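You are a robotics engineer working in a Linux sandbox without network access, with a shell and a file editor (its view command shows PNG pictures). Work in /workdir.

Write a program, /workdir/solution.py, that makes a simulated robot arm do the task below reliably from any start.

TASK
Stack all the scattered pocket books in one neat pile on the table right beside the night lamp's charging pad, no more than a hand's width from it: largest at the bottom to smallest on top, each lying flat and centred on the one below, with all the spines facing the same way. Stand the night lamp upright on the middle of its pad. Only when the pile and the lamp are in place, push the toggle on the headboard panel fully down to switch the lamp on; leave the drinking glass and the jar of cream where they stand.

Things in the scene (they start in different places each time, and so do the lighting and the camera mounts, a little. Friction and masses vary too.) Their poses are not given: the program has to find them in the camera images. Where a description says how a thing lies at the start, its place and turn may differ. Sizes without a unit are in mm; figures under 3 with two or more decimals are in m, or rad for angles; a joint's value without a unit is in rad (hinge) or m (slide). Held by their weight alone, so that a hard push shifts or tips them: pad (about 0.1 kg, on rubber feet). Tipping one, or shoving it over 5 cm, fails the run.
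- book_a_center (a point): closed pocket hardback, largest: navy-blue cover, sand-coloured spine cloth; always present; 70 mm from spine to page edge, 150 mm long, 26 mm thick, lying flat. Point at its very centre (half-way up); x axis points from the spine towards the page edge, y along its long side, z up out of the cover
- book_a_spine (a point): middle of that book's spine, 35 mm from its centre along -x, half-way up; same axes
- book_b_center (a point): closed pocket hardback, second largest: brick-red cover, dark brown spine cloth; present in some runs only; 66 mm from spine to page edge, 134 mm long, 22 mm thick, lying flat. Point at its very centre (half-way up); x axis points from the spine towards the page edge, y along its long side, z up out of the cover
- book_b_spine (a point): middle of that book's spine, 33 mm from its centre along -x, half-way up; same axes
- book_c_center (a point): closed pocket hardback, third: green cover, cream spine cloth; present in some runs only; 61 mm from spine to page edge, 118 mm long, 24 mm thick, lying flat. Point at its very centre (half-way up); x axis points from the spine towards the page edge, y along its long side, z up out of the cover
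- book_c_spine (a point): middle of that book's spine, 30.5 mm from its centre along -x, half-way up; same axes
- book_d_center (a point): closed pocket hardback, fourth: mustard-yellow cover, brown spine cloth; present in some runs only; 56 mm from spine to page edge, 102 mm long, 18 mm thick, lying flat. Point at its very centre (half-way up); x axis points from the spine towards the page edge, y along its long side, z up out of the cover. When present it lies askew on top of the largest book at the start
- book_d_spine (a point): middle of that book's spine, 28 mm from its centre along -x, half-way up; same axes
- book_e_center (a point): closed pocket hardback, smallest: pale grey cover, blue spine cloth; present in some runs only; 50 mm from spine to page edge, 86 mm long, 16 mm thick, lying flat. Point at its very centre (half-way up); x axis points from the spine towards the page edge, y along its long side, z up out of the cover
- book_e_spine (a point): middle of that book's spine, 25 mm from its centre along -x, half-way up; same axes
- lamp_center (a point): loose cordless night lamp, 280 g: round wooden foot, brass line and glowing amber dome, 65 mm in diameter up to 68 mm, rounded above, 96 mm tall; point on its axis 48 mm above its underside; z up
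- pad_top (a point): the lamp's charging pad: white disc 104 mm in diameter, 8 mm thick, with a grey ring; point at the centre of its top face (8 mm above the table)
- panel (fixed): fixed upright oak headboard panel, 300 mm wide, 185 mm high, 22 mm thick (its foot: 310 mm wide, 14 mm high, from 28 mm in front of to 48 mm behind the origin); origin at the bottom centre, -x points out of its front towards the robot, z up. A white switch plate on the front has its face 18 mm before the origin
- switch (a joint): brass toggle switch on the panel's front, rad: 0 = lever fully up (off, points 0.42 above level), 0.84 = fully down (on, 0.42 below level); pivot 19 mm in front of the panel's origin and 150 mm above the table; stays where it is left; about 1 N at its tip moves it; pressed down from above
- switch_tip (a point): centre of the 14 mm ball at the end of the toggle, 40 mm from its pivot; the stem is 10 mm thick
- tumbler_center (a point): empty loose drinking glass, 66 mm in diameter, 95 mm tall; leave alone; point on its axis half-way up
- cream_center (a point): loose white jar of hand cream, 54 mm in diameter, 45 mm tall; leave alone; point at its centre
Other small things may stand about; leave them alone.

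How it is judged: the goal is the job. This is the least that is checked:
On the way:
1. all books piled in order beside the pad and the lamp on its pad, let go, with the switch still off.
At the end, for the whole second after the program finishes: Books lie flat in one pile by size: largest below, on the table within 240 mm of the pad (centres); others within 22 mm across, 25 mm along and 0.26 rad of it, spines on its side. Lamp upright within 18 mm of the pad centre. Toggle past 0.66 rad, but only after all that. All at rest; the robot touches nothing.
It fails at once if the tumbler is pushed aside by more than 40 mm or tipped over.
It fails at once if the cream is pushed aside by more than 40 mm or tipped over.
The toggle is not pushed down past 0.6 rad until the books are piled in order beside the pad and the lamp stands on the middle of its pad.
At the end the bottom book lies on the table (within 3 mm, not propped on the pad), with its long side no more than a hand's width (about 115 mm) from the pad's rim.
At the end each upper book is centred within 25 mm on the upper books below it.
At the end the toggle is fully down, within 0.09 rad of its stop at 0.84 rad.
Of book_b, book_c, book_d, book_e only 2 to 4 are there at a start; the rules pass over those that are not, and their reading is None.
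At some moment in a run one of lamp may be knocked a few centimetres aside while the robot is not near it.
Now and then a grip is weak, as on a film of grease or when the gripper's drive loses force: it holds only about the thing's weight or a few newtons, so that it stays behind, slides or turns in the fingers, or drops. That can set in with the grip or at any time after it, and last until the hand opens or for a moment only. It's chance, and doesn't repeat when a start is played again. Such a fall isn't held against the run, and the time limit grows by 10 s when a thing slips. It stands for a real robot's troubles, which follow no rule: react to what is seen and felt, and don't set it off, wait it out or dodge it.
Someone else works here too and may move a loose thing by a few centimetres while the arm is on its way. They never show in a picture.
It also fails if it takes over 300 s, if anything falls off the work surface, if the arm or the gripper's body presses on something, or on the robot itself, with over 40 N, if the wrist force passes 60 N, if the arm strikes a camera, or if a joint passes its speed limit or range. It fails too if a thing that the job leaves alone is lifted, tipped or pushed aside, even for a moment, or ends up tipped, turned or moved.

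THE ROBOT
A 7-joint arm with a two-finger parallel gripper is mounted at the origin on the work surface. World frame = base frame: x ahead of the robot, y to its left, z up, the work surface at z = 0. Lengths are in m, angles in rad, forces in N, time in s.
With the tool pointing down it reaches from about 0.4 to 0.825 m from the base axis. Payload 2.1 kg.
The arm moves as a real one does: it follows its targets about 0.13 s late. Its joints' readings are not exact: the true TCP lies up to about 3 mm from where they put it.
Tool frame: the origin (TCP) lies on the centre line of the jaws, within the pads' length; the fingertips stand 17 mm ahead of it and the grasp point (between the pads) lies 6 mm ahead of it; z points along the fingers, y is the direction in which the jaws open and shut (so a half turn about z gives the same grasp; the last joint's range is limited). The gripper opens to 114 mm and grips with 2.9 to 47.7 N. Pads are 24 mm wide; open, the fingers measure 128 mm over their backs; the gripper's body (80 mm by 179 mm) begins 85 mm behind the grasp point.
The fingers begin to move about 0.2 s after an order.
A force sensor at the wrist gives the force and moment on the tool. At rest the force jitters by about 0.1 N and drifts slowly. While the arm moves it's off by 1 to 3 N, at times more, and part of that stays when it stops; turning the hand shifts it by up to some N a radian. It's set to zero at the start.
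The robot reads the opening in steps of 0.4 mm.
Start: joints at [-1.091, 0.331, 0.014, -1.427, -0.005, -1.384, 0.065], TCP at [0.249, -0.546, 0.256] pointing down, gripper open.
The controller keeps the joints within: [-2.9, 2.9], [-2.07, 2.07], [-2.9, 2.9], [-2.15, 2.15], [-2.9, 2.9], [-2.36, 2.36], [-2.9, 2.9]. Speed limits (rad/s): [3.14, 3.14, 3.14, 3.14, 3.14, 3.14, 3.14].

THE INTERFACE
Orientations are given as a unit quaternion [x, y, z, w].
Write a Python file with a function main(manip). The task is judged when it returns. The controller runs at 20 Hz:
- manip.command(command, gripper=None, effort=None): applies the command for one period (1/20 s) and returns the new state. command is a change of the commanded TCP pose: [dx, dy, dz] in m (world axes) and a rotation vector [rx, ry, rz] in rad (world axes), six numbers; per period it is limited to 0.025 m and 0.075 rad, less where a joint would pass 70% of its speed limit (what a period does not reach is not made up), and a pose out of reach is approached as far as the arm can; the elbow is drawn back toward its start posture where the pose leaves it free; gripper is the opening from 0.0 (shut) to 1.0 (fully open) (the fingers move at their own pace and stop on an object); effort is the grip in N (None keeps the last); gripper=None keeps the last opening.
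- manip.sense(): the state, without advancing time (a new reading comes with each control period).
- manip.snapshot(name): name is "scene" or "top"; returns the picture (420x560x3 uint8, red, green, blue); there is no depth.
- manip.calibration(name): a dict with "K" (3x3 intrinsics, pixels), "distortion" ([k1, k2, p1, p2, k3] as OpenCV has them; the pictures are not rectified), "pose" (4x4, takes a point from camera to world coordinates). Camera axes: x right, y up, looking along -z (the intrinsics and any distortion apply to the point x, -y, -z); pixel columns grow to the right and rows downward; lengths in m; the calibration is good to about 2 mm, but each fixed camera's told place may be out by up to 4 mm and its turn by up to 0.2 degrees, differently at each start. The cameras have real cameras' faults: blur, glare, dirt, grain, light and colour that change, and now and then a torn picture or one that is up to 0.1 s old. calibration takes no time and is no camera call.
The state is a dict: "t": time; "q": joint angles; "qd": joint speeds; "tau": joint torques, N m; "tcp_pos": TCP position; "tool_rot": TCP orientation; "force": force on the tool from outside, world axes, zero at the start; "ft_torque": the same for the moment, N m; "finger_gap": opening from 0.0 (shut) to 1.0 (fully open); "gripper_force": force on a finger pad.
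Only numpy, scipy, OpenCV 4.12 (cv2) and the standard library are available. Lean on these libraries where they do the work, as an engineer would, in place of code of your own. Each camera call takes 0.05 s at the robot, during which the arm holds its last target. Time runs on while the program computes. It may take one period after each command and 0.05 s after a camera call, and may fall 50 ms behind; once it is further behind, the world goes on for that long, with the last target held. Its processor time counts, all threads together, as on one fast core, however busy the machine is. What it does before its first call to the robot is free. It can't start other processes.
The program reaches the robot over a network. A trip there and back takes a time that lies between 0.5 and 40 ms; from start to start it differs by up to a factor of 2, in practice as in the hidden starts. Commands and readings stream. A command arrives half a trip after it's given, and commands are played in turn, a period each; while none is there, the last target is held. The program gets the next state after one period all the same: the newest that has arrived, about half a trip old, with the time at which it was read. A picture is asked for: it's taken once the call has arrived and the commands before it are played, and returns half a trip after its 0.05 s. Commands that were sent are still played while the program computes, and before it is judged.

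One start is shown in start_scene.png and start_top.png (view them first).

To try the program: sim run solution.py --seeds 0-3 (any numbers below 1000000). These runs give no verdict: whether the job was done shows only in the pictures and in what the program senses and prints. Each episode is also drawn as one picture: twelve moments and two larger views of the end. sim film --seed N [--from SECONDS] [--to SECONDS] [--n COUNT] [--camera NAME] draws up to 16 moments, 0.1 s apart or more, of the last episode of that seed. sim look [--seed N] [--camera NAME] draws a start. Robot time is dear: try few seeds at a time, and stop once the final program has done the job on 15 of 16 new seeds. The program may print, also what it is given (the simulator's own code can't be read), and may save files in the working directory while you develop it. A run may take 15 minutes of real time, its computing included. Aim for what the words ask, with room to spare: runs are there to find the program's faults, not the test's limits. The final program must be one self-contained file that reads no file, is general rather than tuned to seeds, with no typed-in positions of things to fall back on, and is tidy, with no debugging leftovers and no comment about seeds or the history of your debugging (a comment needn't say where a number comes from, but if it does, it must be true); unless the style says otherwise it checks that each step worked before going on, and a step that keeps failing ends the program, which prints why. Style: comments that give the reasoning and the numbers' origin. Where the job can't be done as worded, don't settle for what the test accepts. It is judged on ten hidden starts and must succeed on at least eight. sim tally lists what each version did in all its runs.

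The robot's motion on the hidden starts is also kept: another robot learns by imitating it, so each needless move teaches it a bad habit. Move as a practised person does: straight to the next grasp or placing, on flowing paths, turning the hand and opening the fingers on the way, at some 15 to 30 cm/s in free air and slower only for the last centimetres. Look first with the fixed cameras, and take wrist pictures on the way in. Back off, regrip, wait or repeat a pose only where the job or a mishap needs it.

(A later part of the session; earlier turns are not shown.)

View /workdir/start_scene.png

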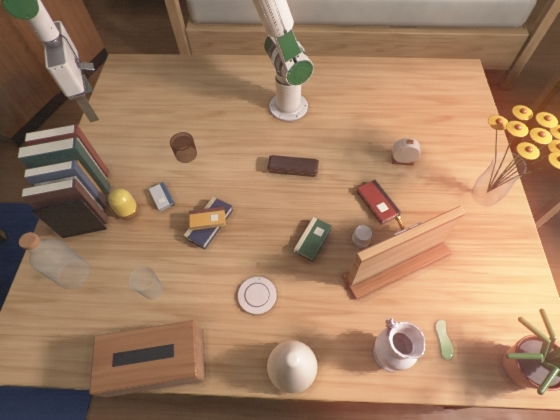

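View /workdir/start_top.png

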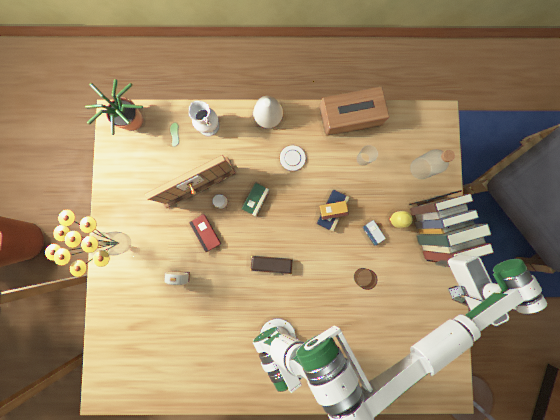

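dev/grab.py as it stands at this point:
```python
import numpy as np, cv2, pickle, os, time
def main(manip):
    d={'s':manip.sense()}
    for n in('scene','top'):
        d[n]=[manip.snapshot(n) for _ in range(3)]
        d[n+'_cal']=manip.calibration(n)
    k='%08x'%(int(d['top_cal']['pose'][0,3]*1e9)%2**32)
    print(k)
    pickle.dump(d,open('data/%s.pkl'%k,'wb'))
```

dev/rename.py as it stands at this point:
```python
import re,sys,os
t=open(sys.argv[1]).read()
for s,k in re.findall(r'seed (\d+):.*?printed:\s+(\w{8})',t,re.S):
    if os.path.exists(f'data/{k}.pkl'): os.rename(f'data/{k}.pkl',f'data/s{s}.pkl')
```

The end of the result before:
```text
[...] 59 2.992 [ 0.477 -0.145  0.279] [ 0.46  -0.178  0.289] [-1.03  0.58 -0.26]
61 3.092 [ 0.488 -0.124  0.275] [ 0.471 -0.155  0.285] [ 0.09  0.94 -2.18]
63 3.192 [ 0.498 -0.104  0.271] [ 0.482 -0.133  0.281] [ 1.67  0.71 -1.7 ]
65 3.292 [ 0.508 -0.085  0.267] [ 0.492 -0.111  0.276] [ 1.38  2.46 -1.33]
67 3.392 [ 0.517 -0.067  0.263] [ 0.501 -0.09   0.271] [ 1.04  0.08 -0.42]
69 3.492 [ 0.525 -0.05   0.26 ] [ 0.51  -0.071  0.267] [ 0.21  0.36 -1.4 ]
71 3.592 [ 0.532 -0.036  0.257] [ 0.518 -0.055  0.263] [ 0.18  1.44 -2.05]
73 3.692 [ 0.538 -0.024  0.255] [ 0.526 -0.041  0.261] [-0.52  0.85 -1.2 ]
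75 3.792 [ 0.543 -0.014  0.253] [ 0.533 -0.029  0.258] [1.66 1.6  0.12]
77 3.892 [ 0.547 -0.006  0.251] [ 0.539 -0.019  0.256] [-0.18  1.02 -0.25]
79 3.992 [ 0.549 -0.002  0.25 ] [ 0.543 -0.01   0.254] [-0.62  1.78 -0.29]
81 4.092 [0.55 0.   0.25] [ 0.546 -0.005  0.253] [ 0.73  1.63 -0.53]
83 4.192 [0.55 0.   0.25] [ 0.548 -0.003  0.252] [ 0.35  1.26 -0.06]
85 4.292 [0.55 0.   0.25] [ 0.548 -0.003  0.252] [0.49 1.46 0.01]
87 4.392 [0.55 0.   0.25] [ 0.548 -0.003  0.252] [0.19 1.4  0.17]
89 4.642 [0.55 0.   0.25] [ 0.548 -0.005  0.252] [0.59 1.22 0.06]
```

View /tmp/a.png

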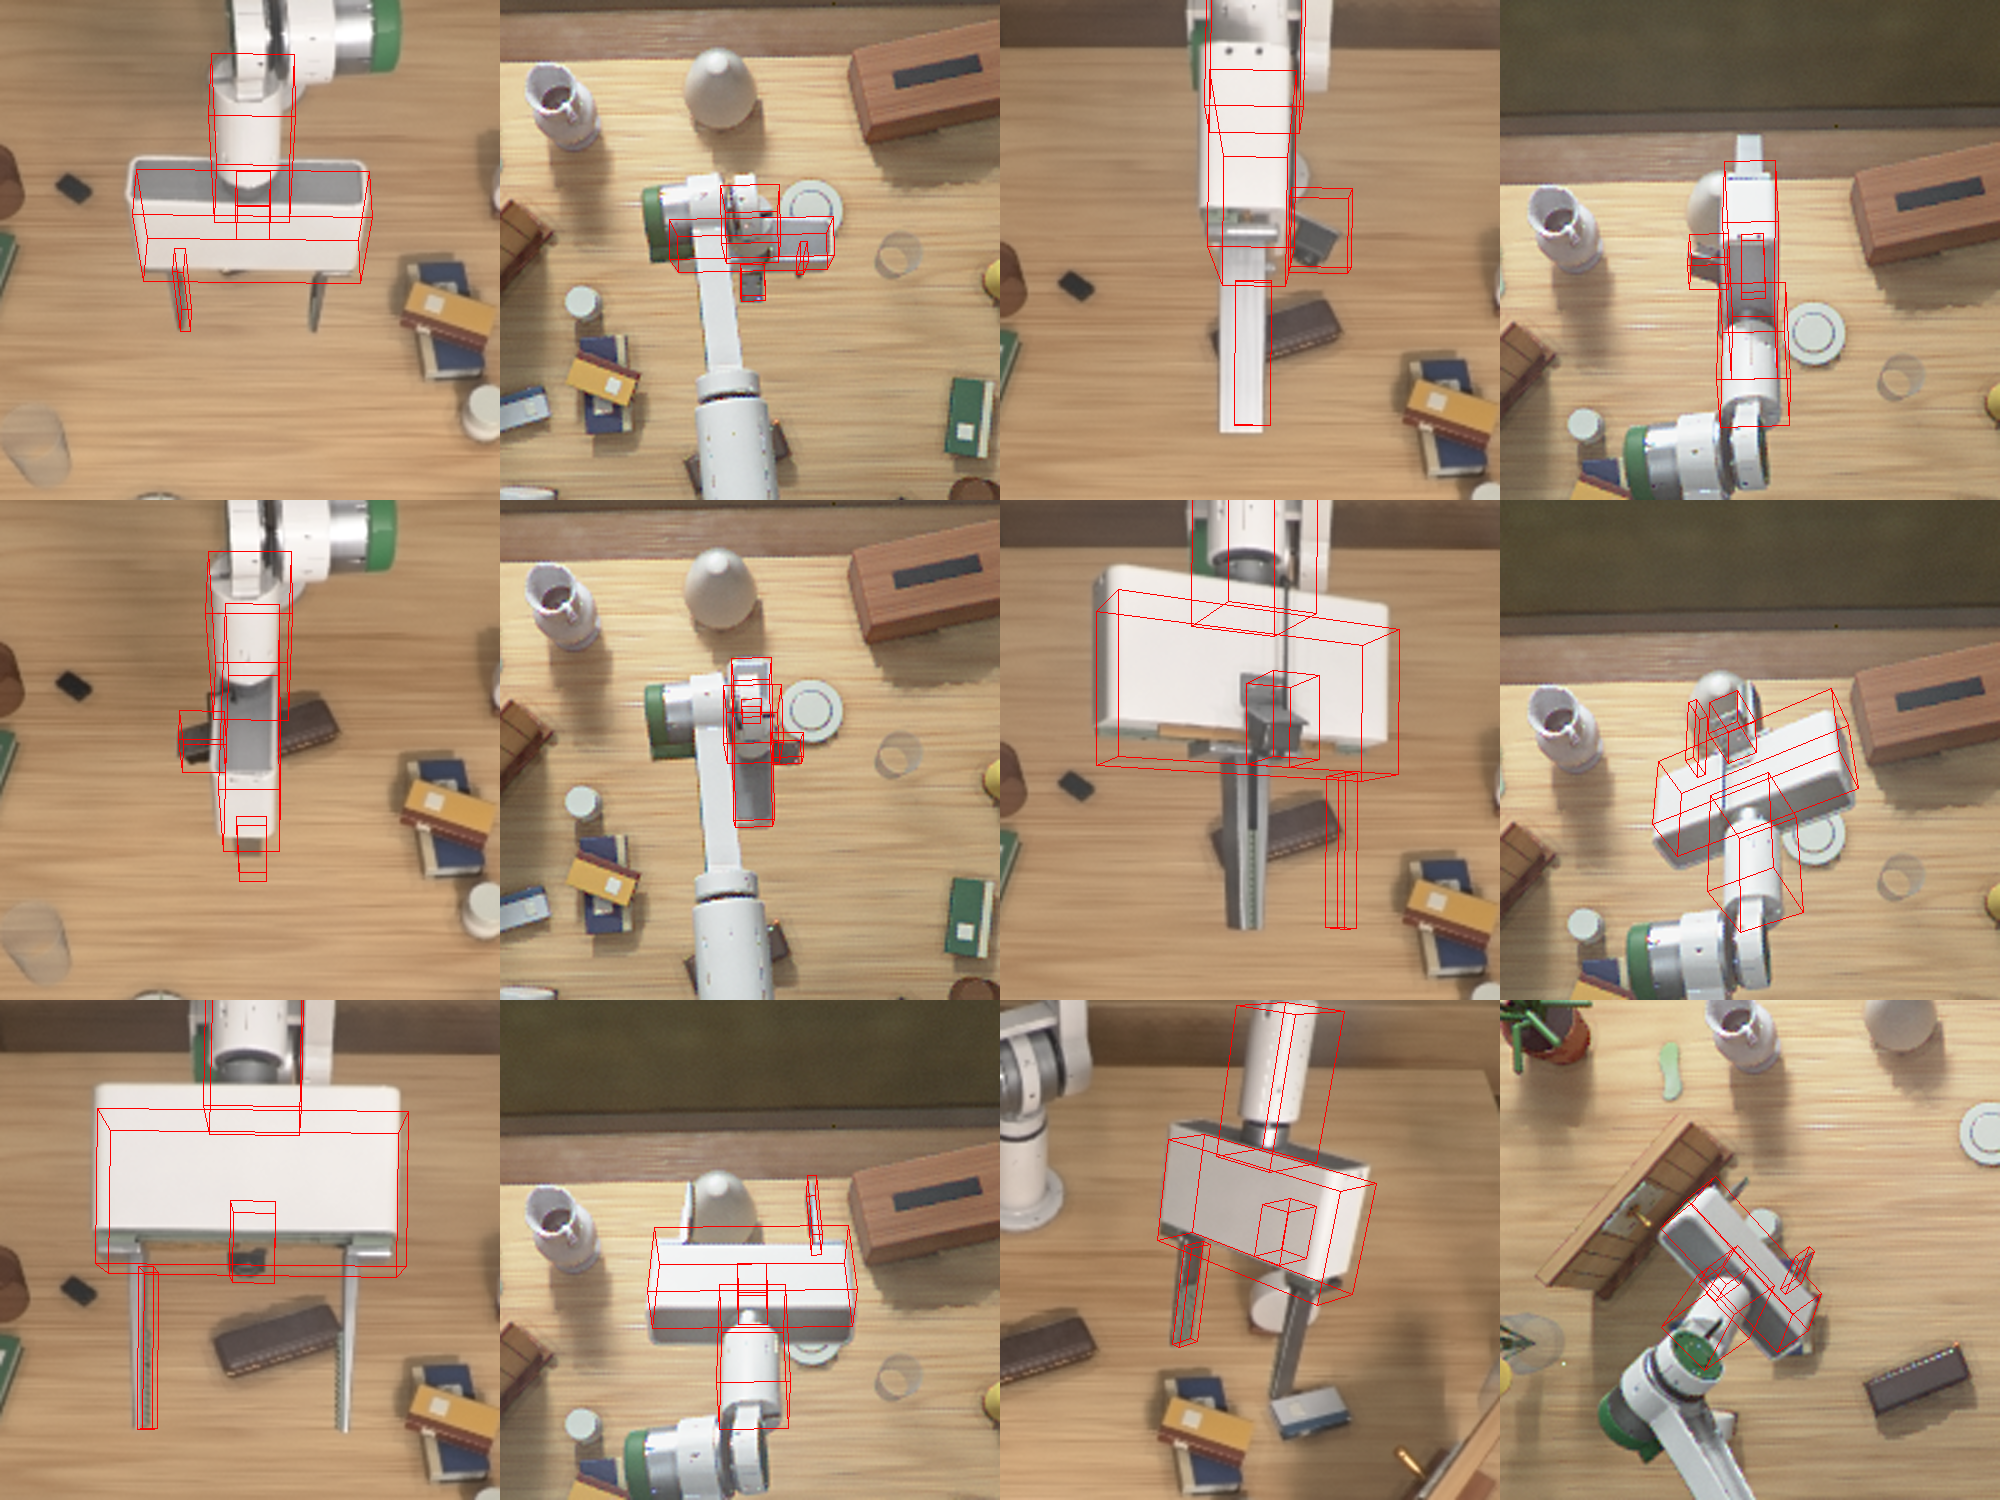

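```bash
cd /workdir; cat > dev/c1.py <<'E'
import cv2,pickle,numpy as np,sys
def proj(c,P):
    T=np.linalg.inv(c['pose']);p=(P@T[:3,:3].T+T[:3,3])*[1,-1,-1]
    return cv2.projectPoints(p.reshape(-1,3),np.zeros(3),np.zeros(3),c['K'],c['distortion'])[0][:,0]
X,Y=np.meshgrid(np.arange(.9,.15,-.003),np.arange(.65,-.65,-.003),indexing='ij')
rows=[]
for s in map(int,sys.argv[1:]):
    d=pickle.load(open(f'data/s{s}.pkl','rb'));r=[]
    for n in('scene','top'):
        im=np.median(d[n],0).astype(np.float32)
        print(s,n,[np.median(i[100:300,150:400].reshape(-1,3),0) for i in d[n]], np.std(d[n][0][100:300,150:400].astype(float)-d[n][1][100:300,150:400])/1.41)
        uv=proj(d[n+'_cal'],np.c_[X.ravel(),Y.ravel(),0*X.ravel()]).reshape(*X.shape,2).astype(np.float32)
        w=cv2.resize(cv2.medianBlur(cv2.resize(im,(140,105),interpolation=cv2.INTER_AREA).astype(np.uint8),21),(560,420)).astype(np.float32)
        f=np.log(cv2.GaussianBlur(im,(0,0),.8)+8)-np.log(w+8)
        o=cv2.remap(f,uv,None,cv2.INTER_LINEAR)
        r+= [np.clip(np.exp(o)*128,0,255), np.clip(128+(o-o.mean(2,keepdims=True))*700,0,255)]
    rows.append(np.hstack(r))
cv2.imwrite('/tmp/a.png',np.vstack(rows)[...,::-1].astype(np.uint8))
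E
python3 dev/c1.py 0 3 5 8 9 11 13 14
```

View /tmp/a.png

```text
0 scene [array([199., 157., 121.]), array([190., 149., 115.]), array([193., 152., 117.])] 13.005445661107577
0 top [array([140., 114.,  86.]), array([145., 118.,  89.]), array([145., 118.,  89.])] 1.3795789855442362
3 scene [array([193., 150., 112.]), array([194., 151., 113.]), array([194., 151., 113.])] 1.874642039247257
3 top [array([139., 113.,  82.]), array([137., 111.,  81.]), array([136., 110.,  80.])] 1.6752317474967395
5 scene [array([177., 144., 109.]), array([177., 144., 109.]), array([178., 145., 110.])] 3.7508301660438783
5 top [array([175., 159., 131.]), array([171., 155., 128.]), array([167., 151., 124.])] 1.2048714864366352
8 scene [array([220., 175., 134.]), array([220., 174., 134.]), array([221., 175., 135.])] 0.5534680174258872
8 top [array([133., 106.,  77.]), array([131., 104.,  76.]), array([125.,  98.,  72.])] 4.240253905317893
9 scene [array([199., 150., 112.]), array([199., 150., 112.]), array([199., 150., 112.])] 0.8832508695266168
9 top [array([221., 182., 136.]), array([219., 179., 134.]), array([224., 187., 140.])] 8.342297928795967
11 scene [array([176., 135., 100.]), array([176., 135., 100.]), array([176., 135., 100.])] 0.6129911447417425
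11 top [array([226., 200., 160.]), array([221., 194., 155.]), array([222., 194., 154.])] 13.75787003691042
13 scene [array([190., 152., 115.]), array([188., 151., 114.]), array([188., 151., 114.])] 0.9034268176717952
13 top [array([135., 112.,  84.]), array([130., 108.,  81.]), array([140., 117.,  87.])] 4.79523294165689
14 scene [array([178., 142., 105.]), array([190., 152., 112.]), array([188., 150., 111.])] 19.255163929021275
14 top [array([154., 130.,  97.]), array([150., 127.,  96.]), array([151., 128.,  96.])] 17.095734764175845
```

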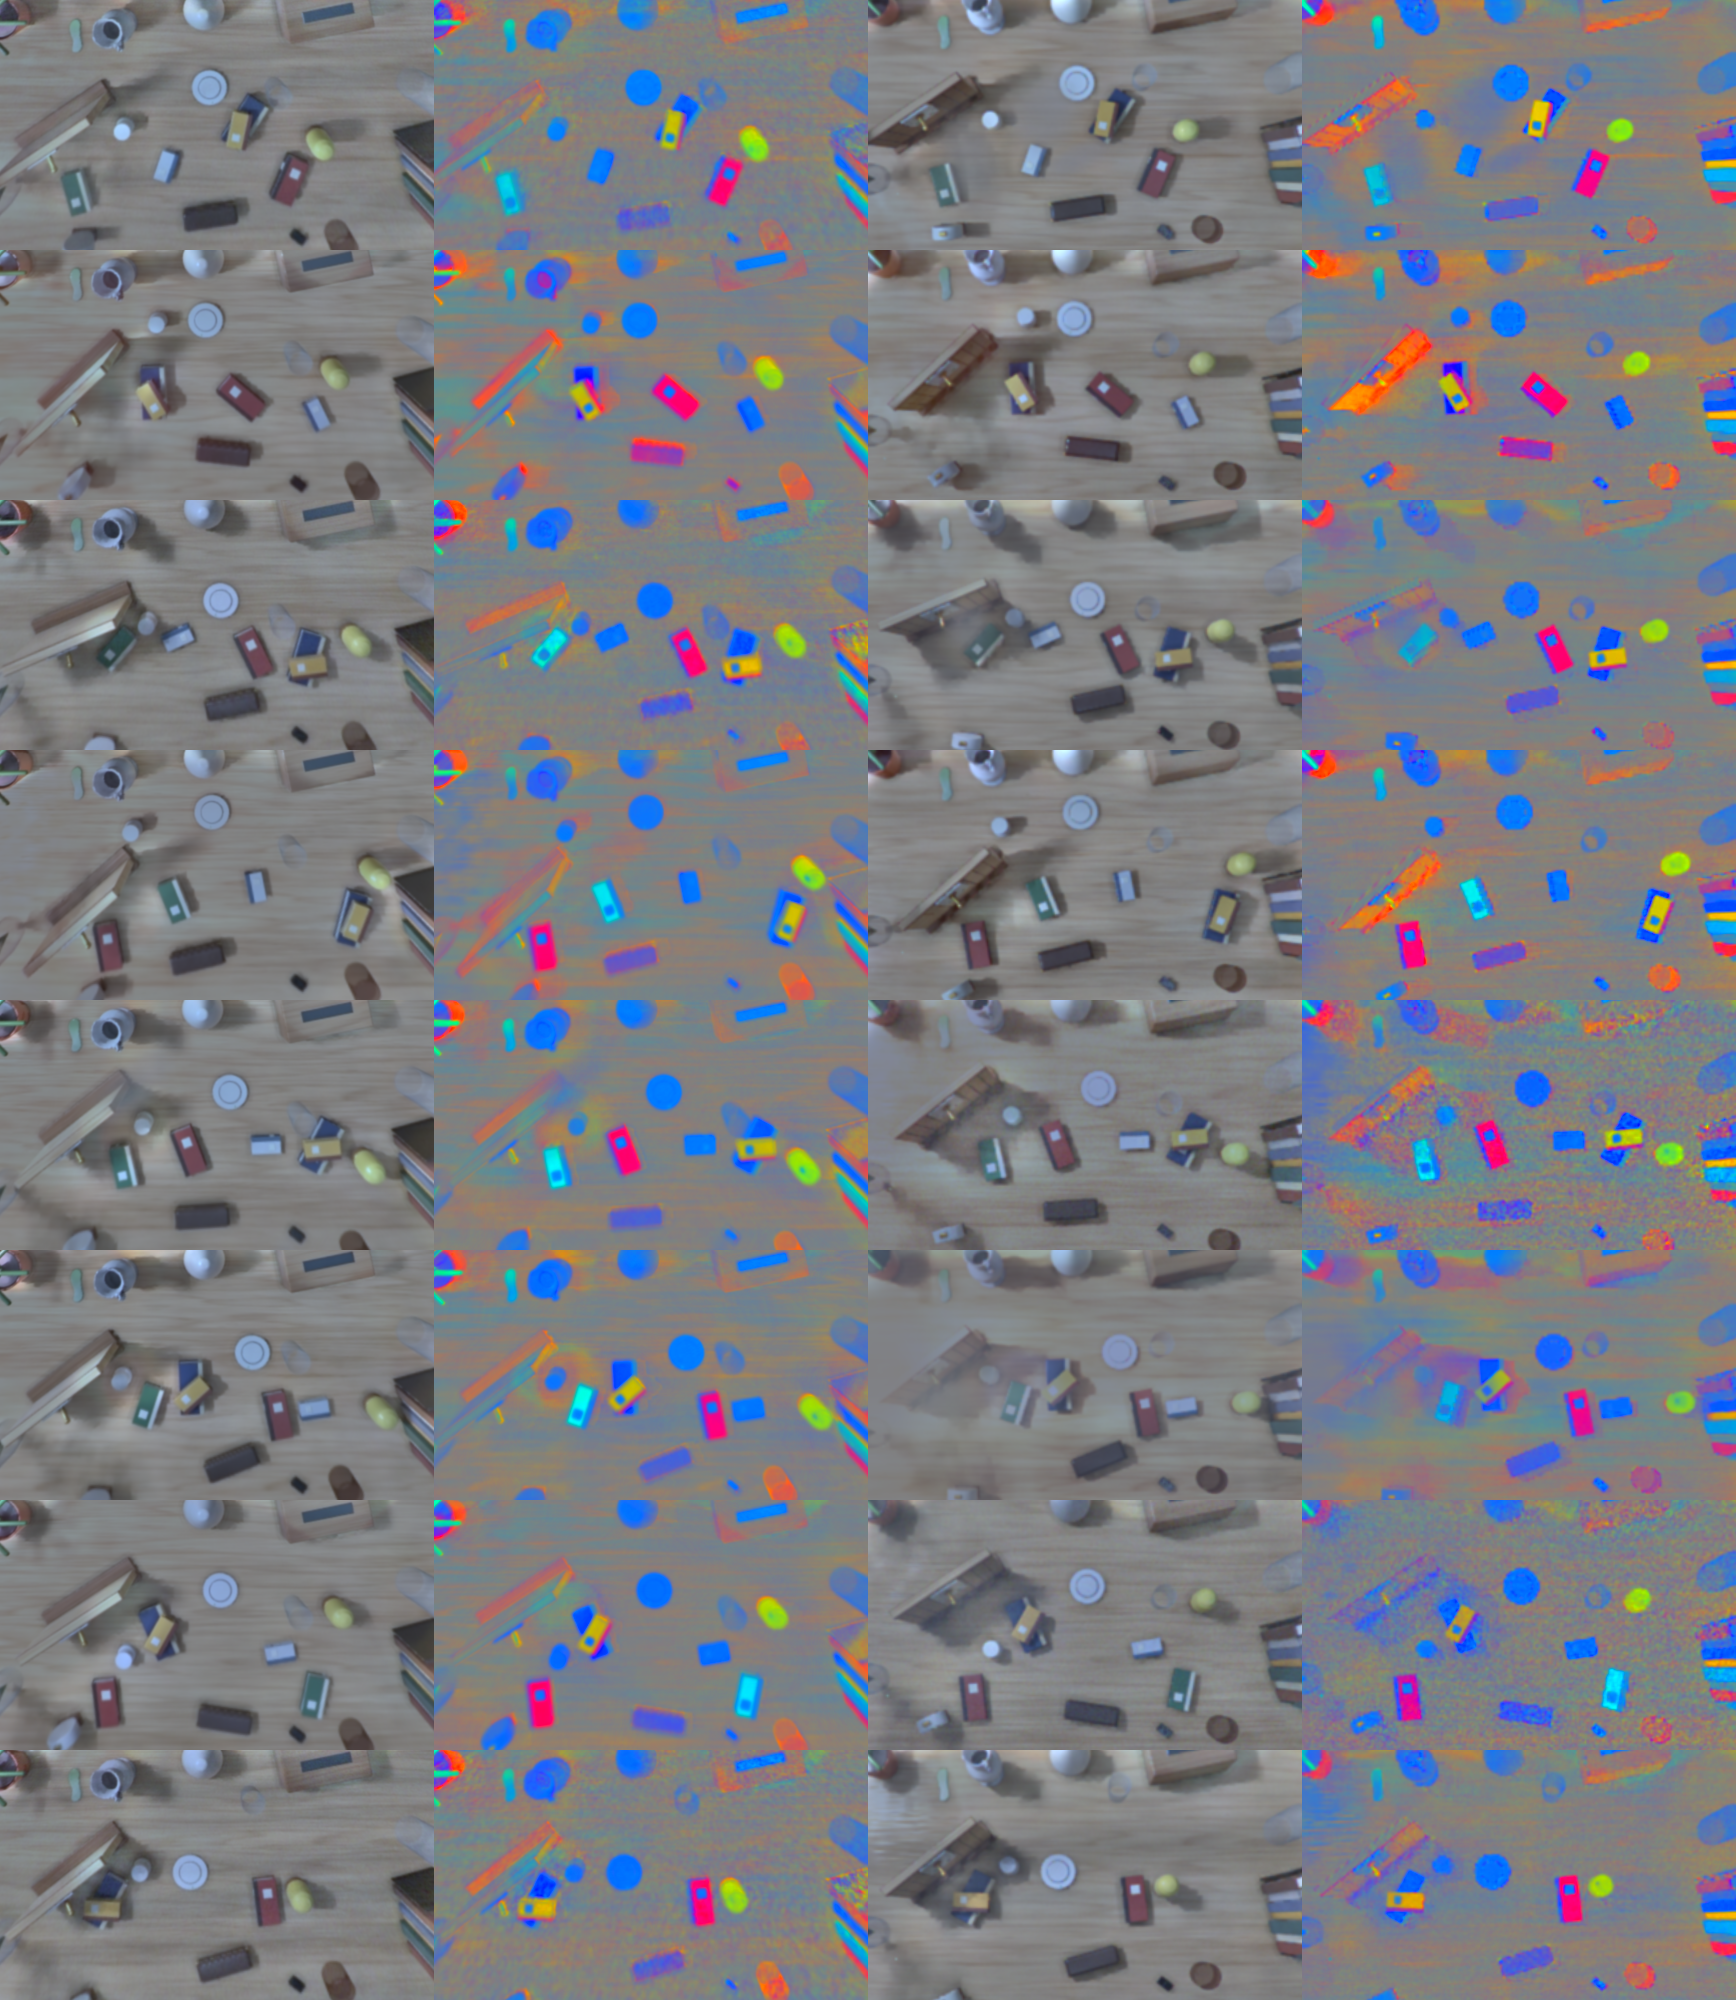

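```bash
cd /workdir; (sim run dev/grab.py --seeds 16-47 > dev/grab1.txt; python3 dev/rename.py dev/grab1.txt) ; cat > dev/c2.py <<'E'
import cv2,pickle,numpy as np,sys
rows=[]
for s,n in((0,'scene'),(14,'scene'),(11,'top')):
    d=pickle.load(open(f'data/s{s}.pkl','rb'))
    rows.append(np.hstack(d[n]))
cv2.imwrite('/tmp/a.png',np.vstack(rows)[...,::-1])
d=pickle.load(open(f'data/s8.pkl','rb'));d2=pickle.load(open(f'data/s10.pkl','rb'))
cv2.imwrite('/tmp/b.png',cv2.resize(np.vstack([d['scene'][0][160:290,100:490],d2['scene'][0][130:300,100:490]]),None,fx=5,fy=5,interpolation=cv2.INTER_CUBIC)[...,::-1])
E
python3 dev/c2.py
```

View /tmp/a.png

View /tmp/b.png

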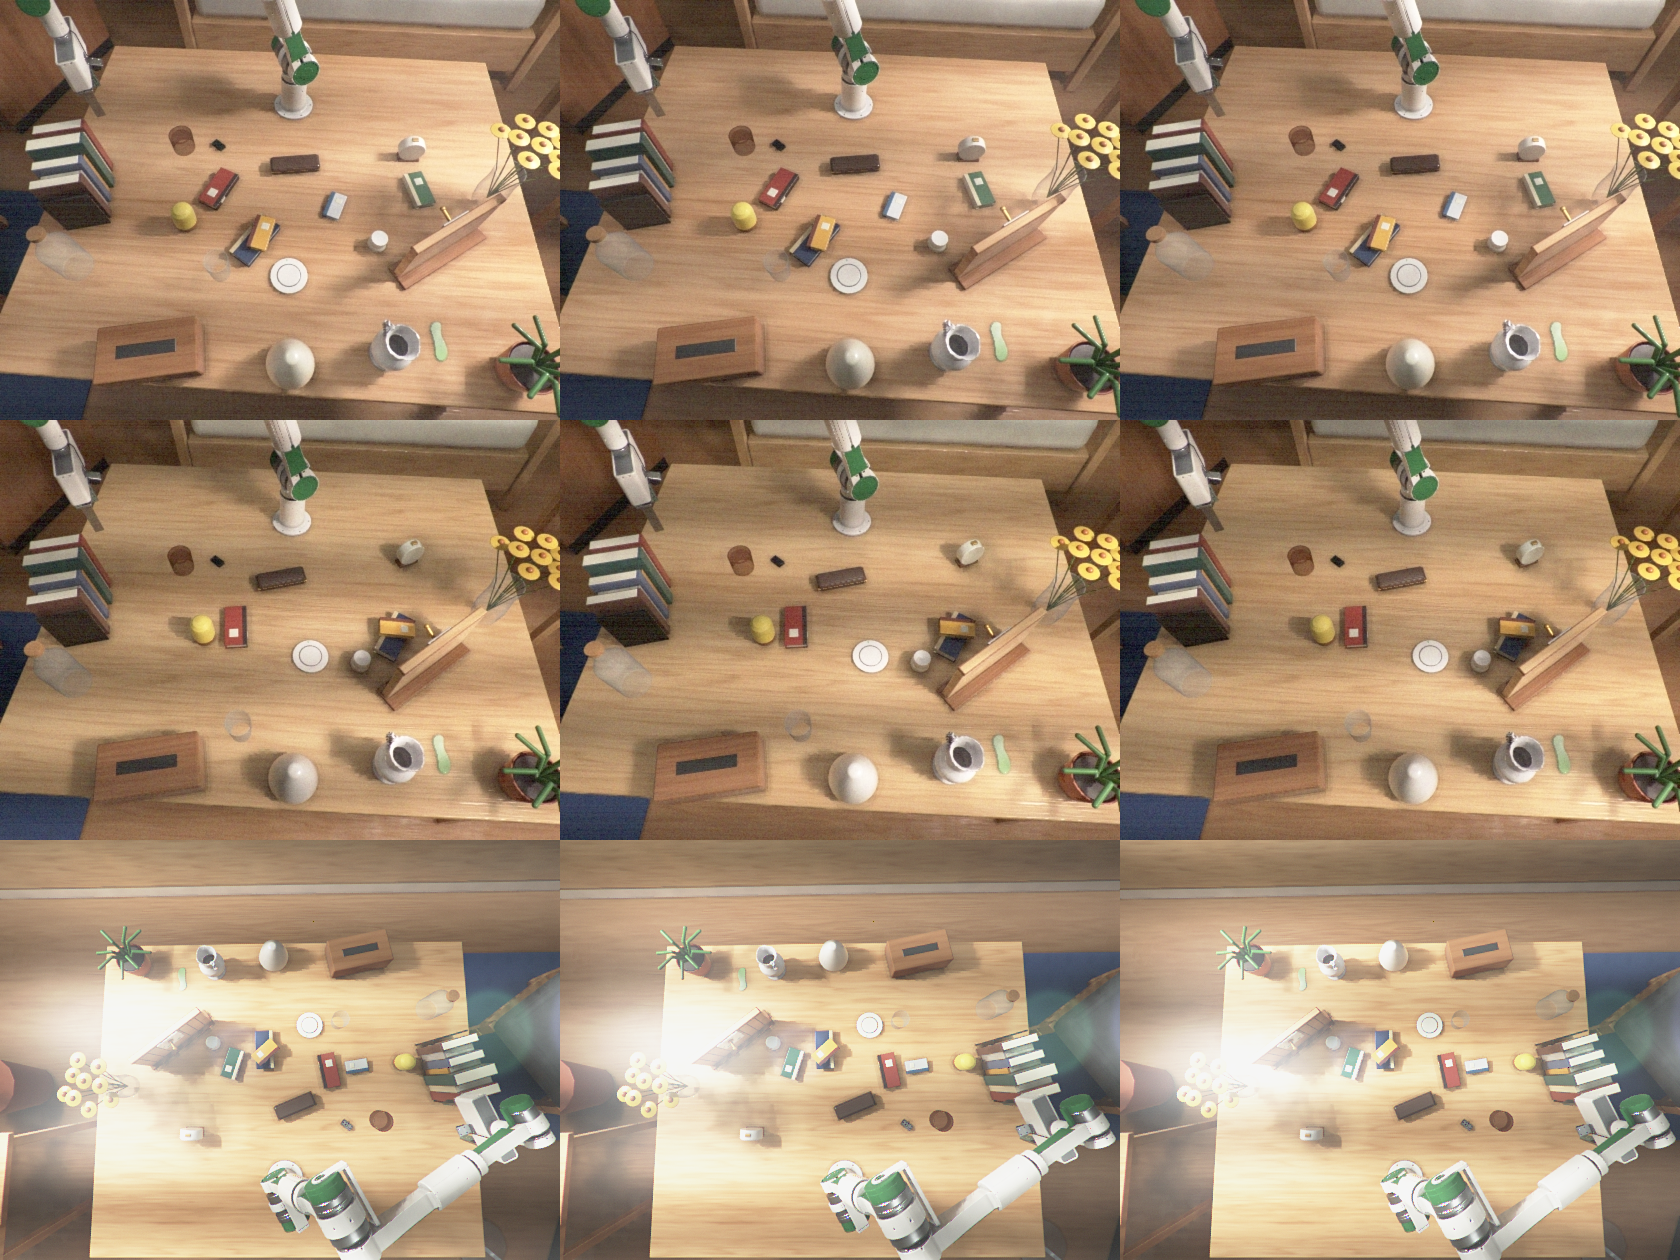

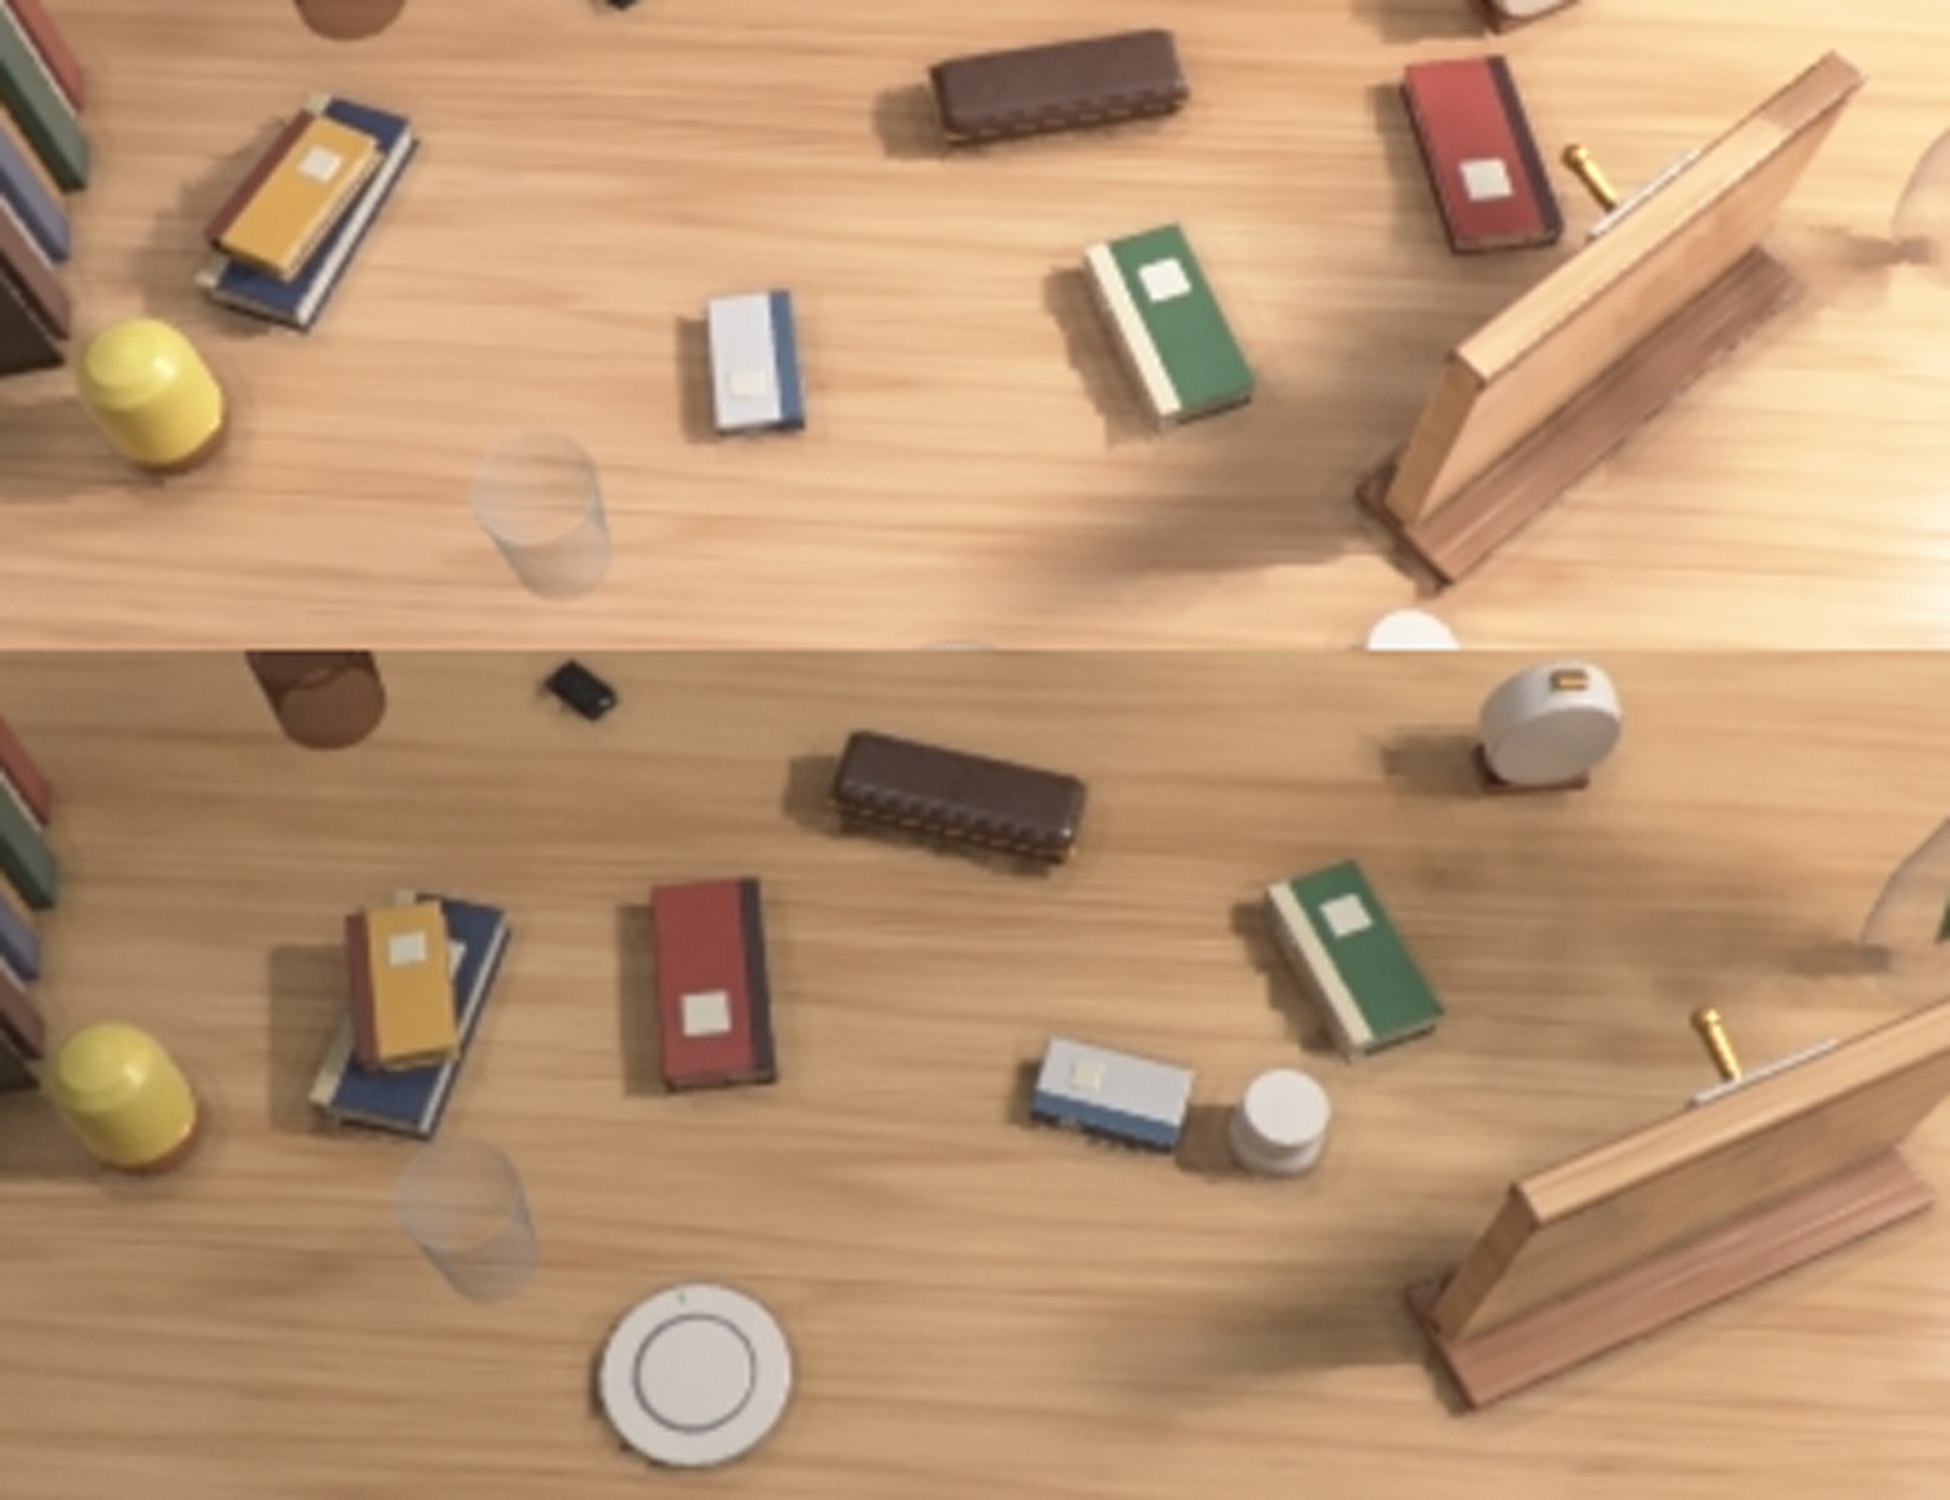

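```bash
cd /workdir; python3 -c "
import cv2,pickle,numpy as np
r=[]
for s,n in((0,'scene'),(14,'scene'),(11,'top'),(14,'top')):
    d=pickle.load(open(f'data/s{s}.pkl','rb'))[n]
    r.append(np.hstack([np.clip(128+2*(d[i].astype(int)-d[i+1]),0,255) for i in(0,1)]))
cv2.imwrite('/tmp/a.png',np.vstack([np.hstack(r[:2]),np.hstack(r[2:])]).astype(np.uint8)[...,::-1])
for s in range(48):
    D=pickle.load(open(f'data/s{s}.pkl','rb'))
    print(s,[np.round(cv2.phaseCorrelate(D[n][i][...,1].astype(float),D[n][i+1][...,1].astype(float))[0],1).tolist() for n in('scene','top') for i in(0,1)]) if s<16 else 0
"
```

View /tmp/a.png

```text
0 [[0.0, -0.0], [0.0, 0.0], [0.0, 0.0], [-0.0, 0.0]]
1 [[0.0, -0.0], [-0.0, 0.0], [0.0, -0.0], [0.0, 0.0]]
2 [[-0.0, -0.0], [0.0, 0.0], [0.0, -0.0], [-0.0, -0.0]]
3 [[0.0, -0.0], [-0.0, -0.0], [-0.0, -0.0], [0.0, 0.0]]
4 [[-0.0, 0.0], [0.0, -0.0], [-0.0, 0.0], [0.0, -0.0]]
5 [[-0.0, 0.0], [0.0, 0.0], [-0.0, -0.0], [-0.0, -0.0]]
6 [[-0.0, 0.0], [0.0, -0.0], [0.0, 0.0], [0.0, -0.0]]
7 [[-0.0, -0.0], [0.0, -0.0], [-0.0, 0.0], [-0.0, -0.0]]
8 [[-0.0, 0.0], [0.0, -0.0], [-0.0, -0.0], [-0.0, 0.0]]
9 [[-0.0, 0.0], [-0.0, -0.0], [0.0, 0.0], [-0.0, -0.0]]
10 [[-0.0, -0.0], [0.0, 0.0], [-0.0, -0.0], [-0.0, 0.0]]
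11 [[-0.0, 0.0], [0.0, -0.0], [0.0, 0.0], [0.0, -0.0]]
12 [[0.0, -0.0], [0.0, 0.0], [-0.0, -0.0], [0.0, 0.0]]
13 [[0.0, 0.0], [0.0, -0.0], [0.0, -0.0], [-0.0, 0.0]]
14 [[-0.0, -0.0], [-0.0, 0.0], [0.0, -0.0], [-0.0, 0.0]]
15 [[0.0, 0.0], [-0.0, -0.0], [0.0, 0.0], [-0.0, 0.0]]
```

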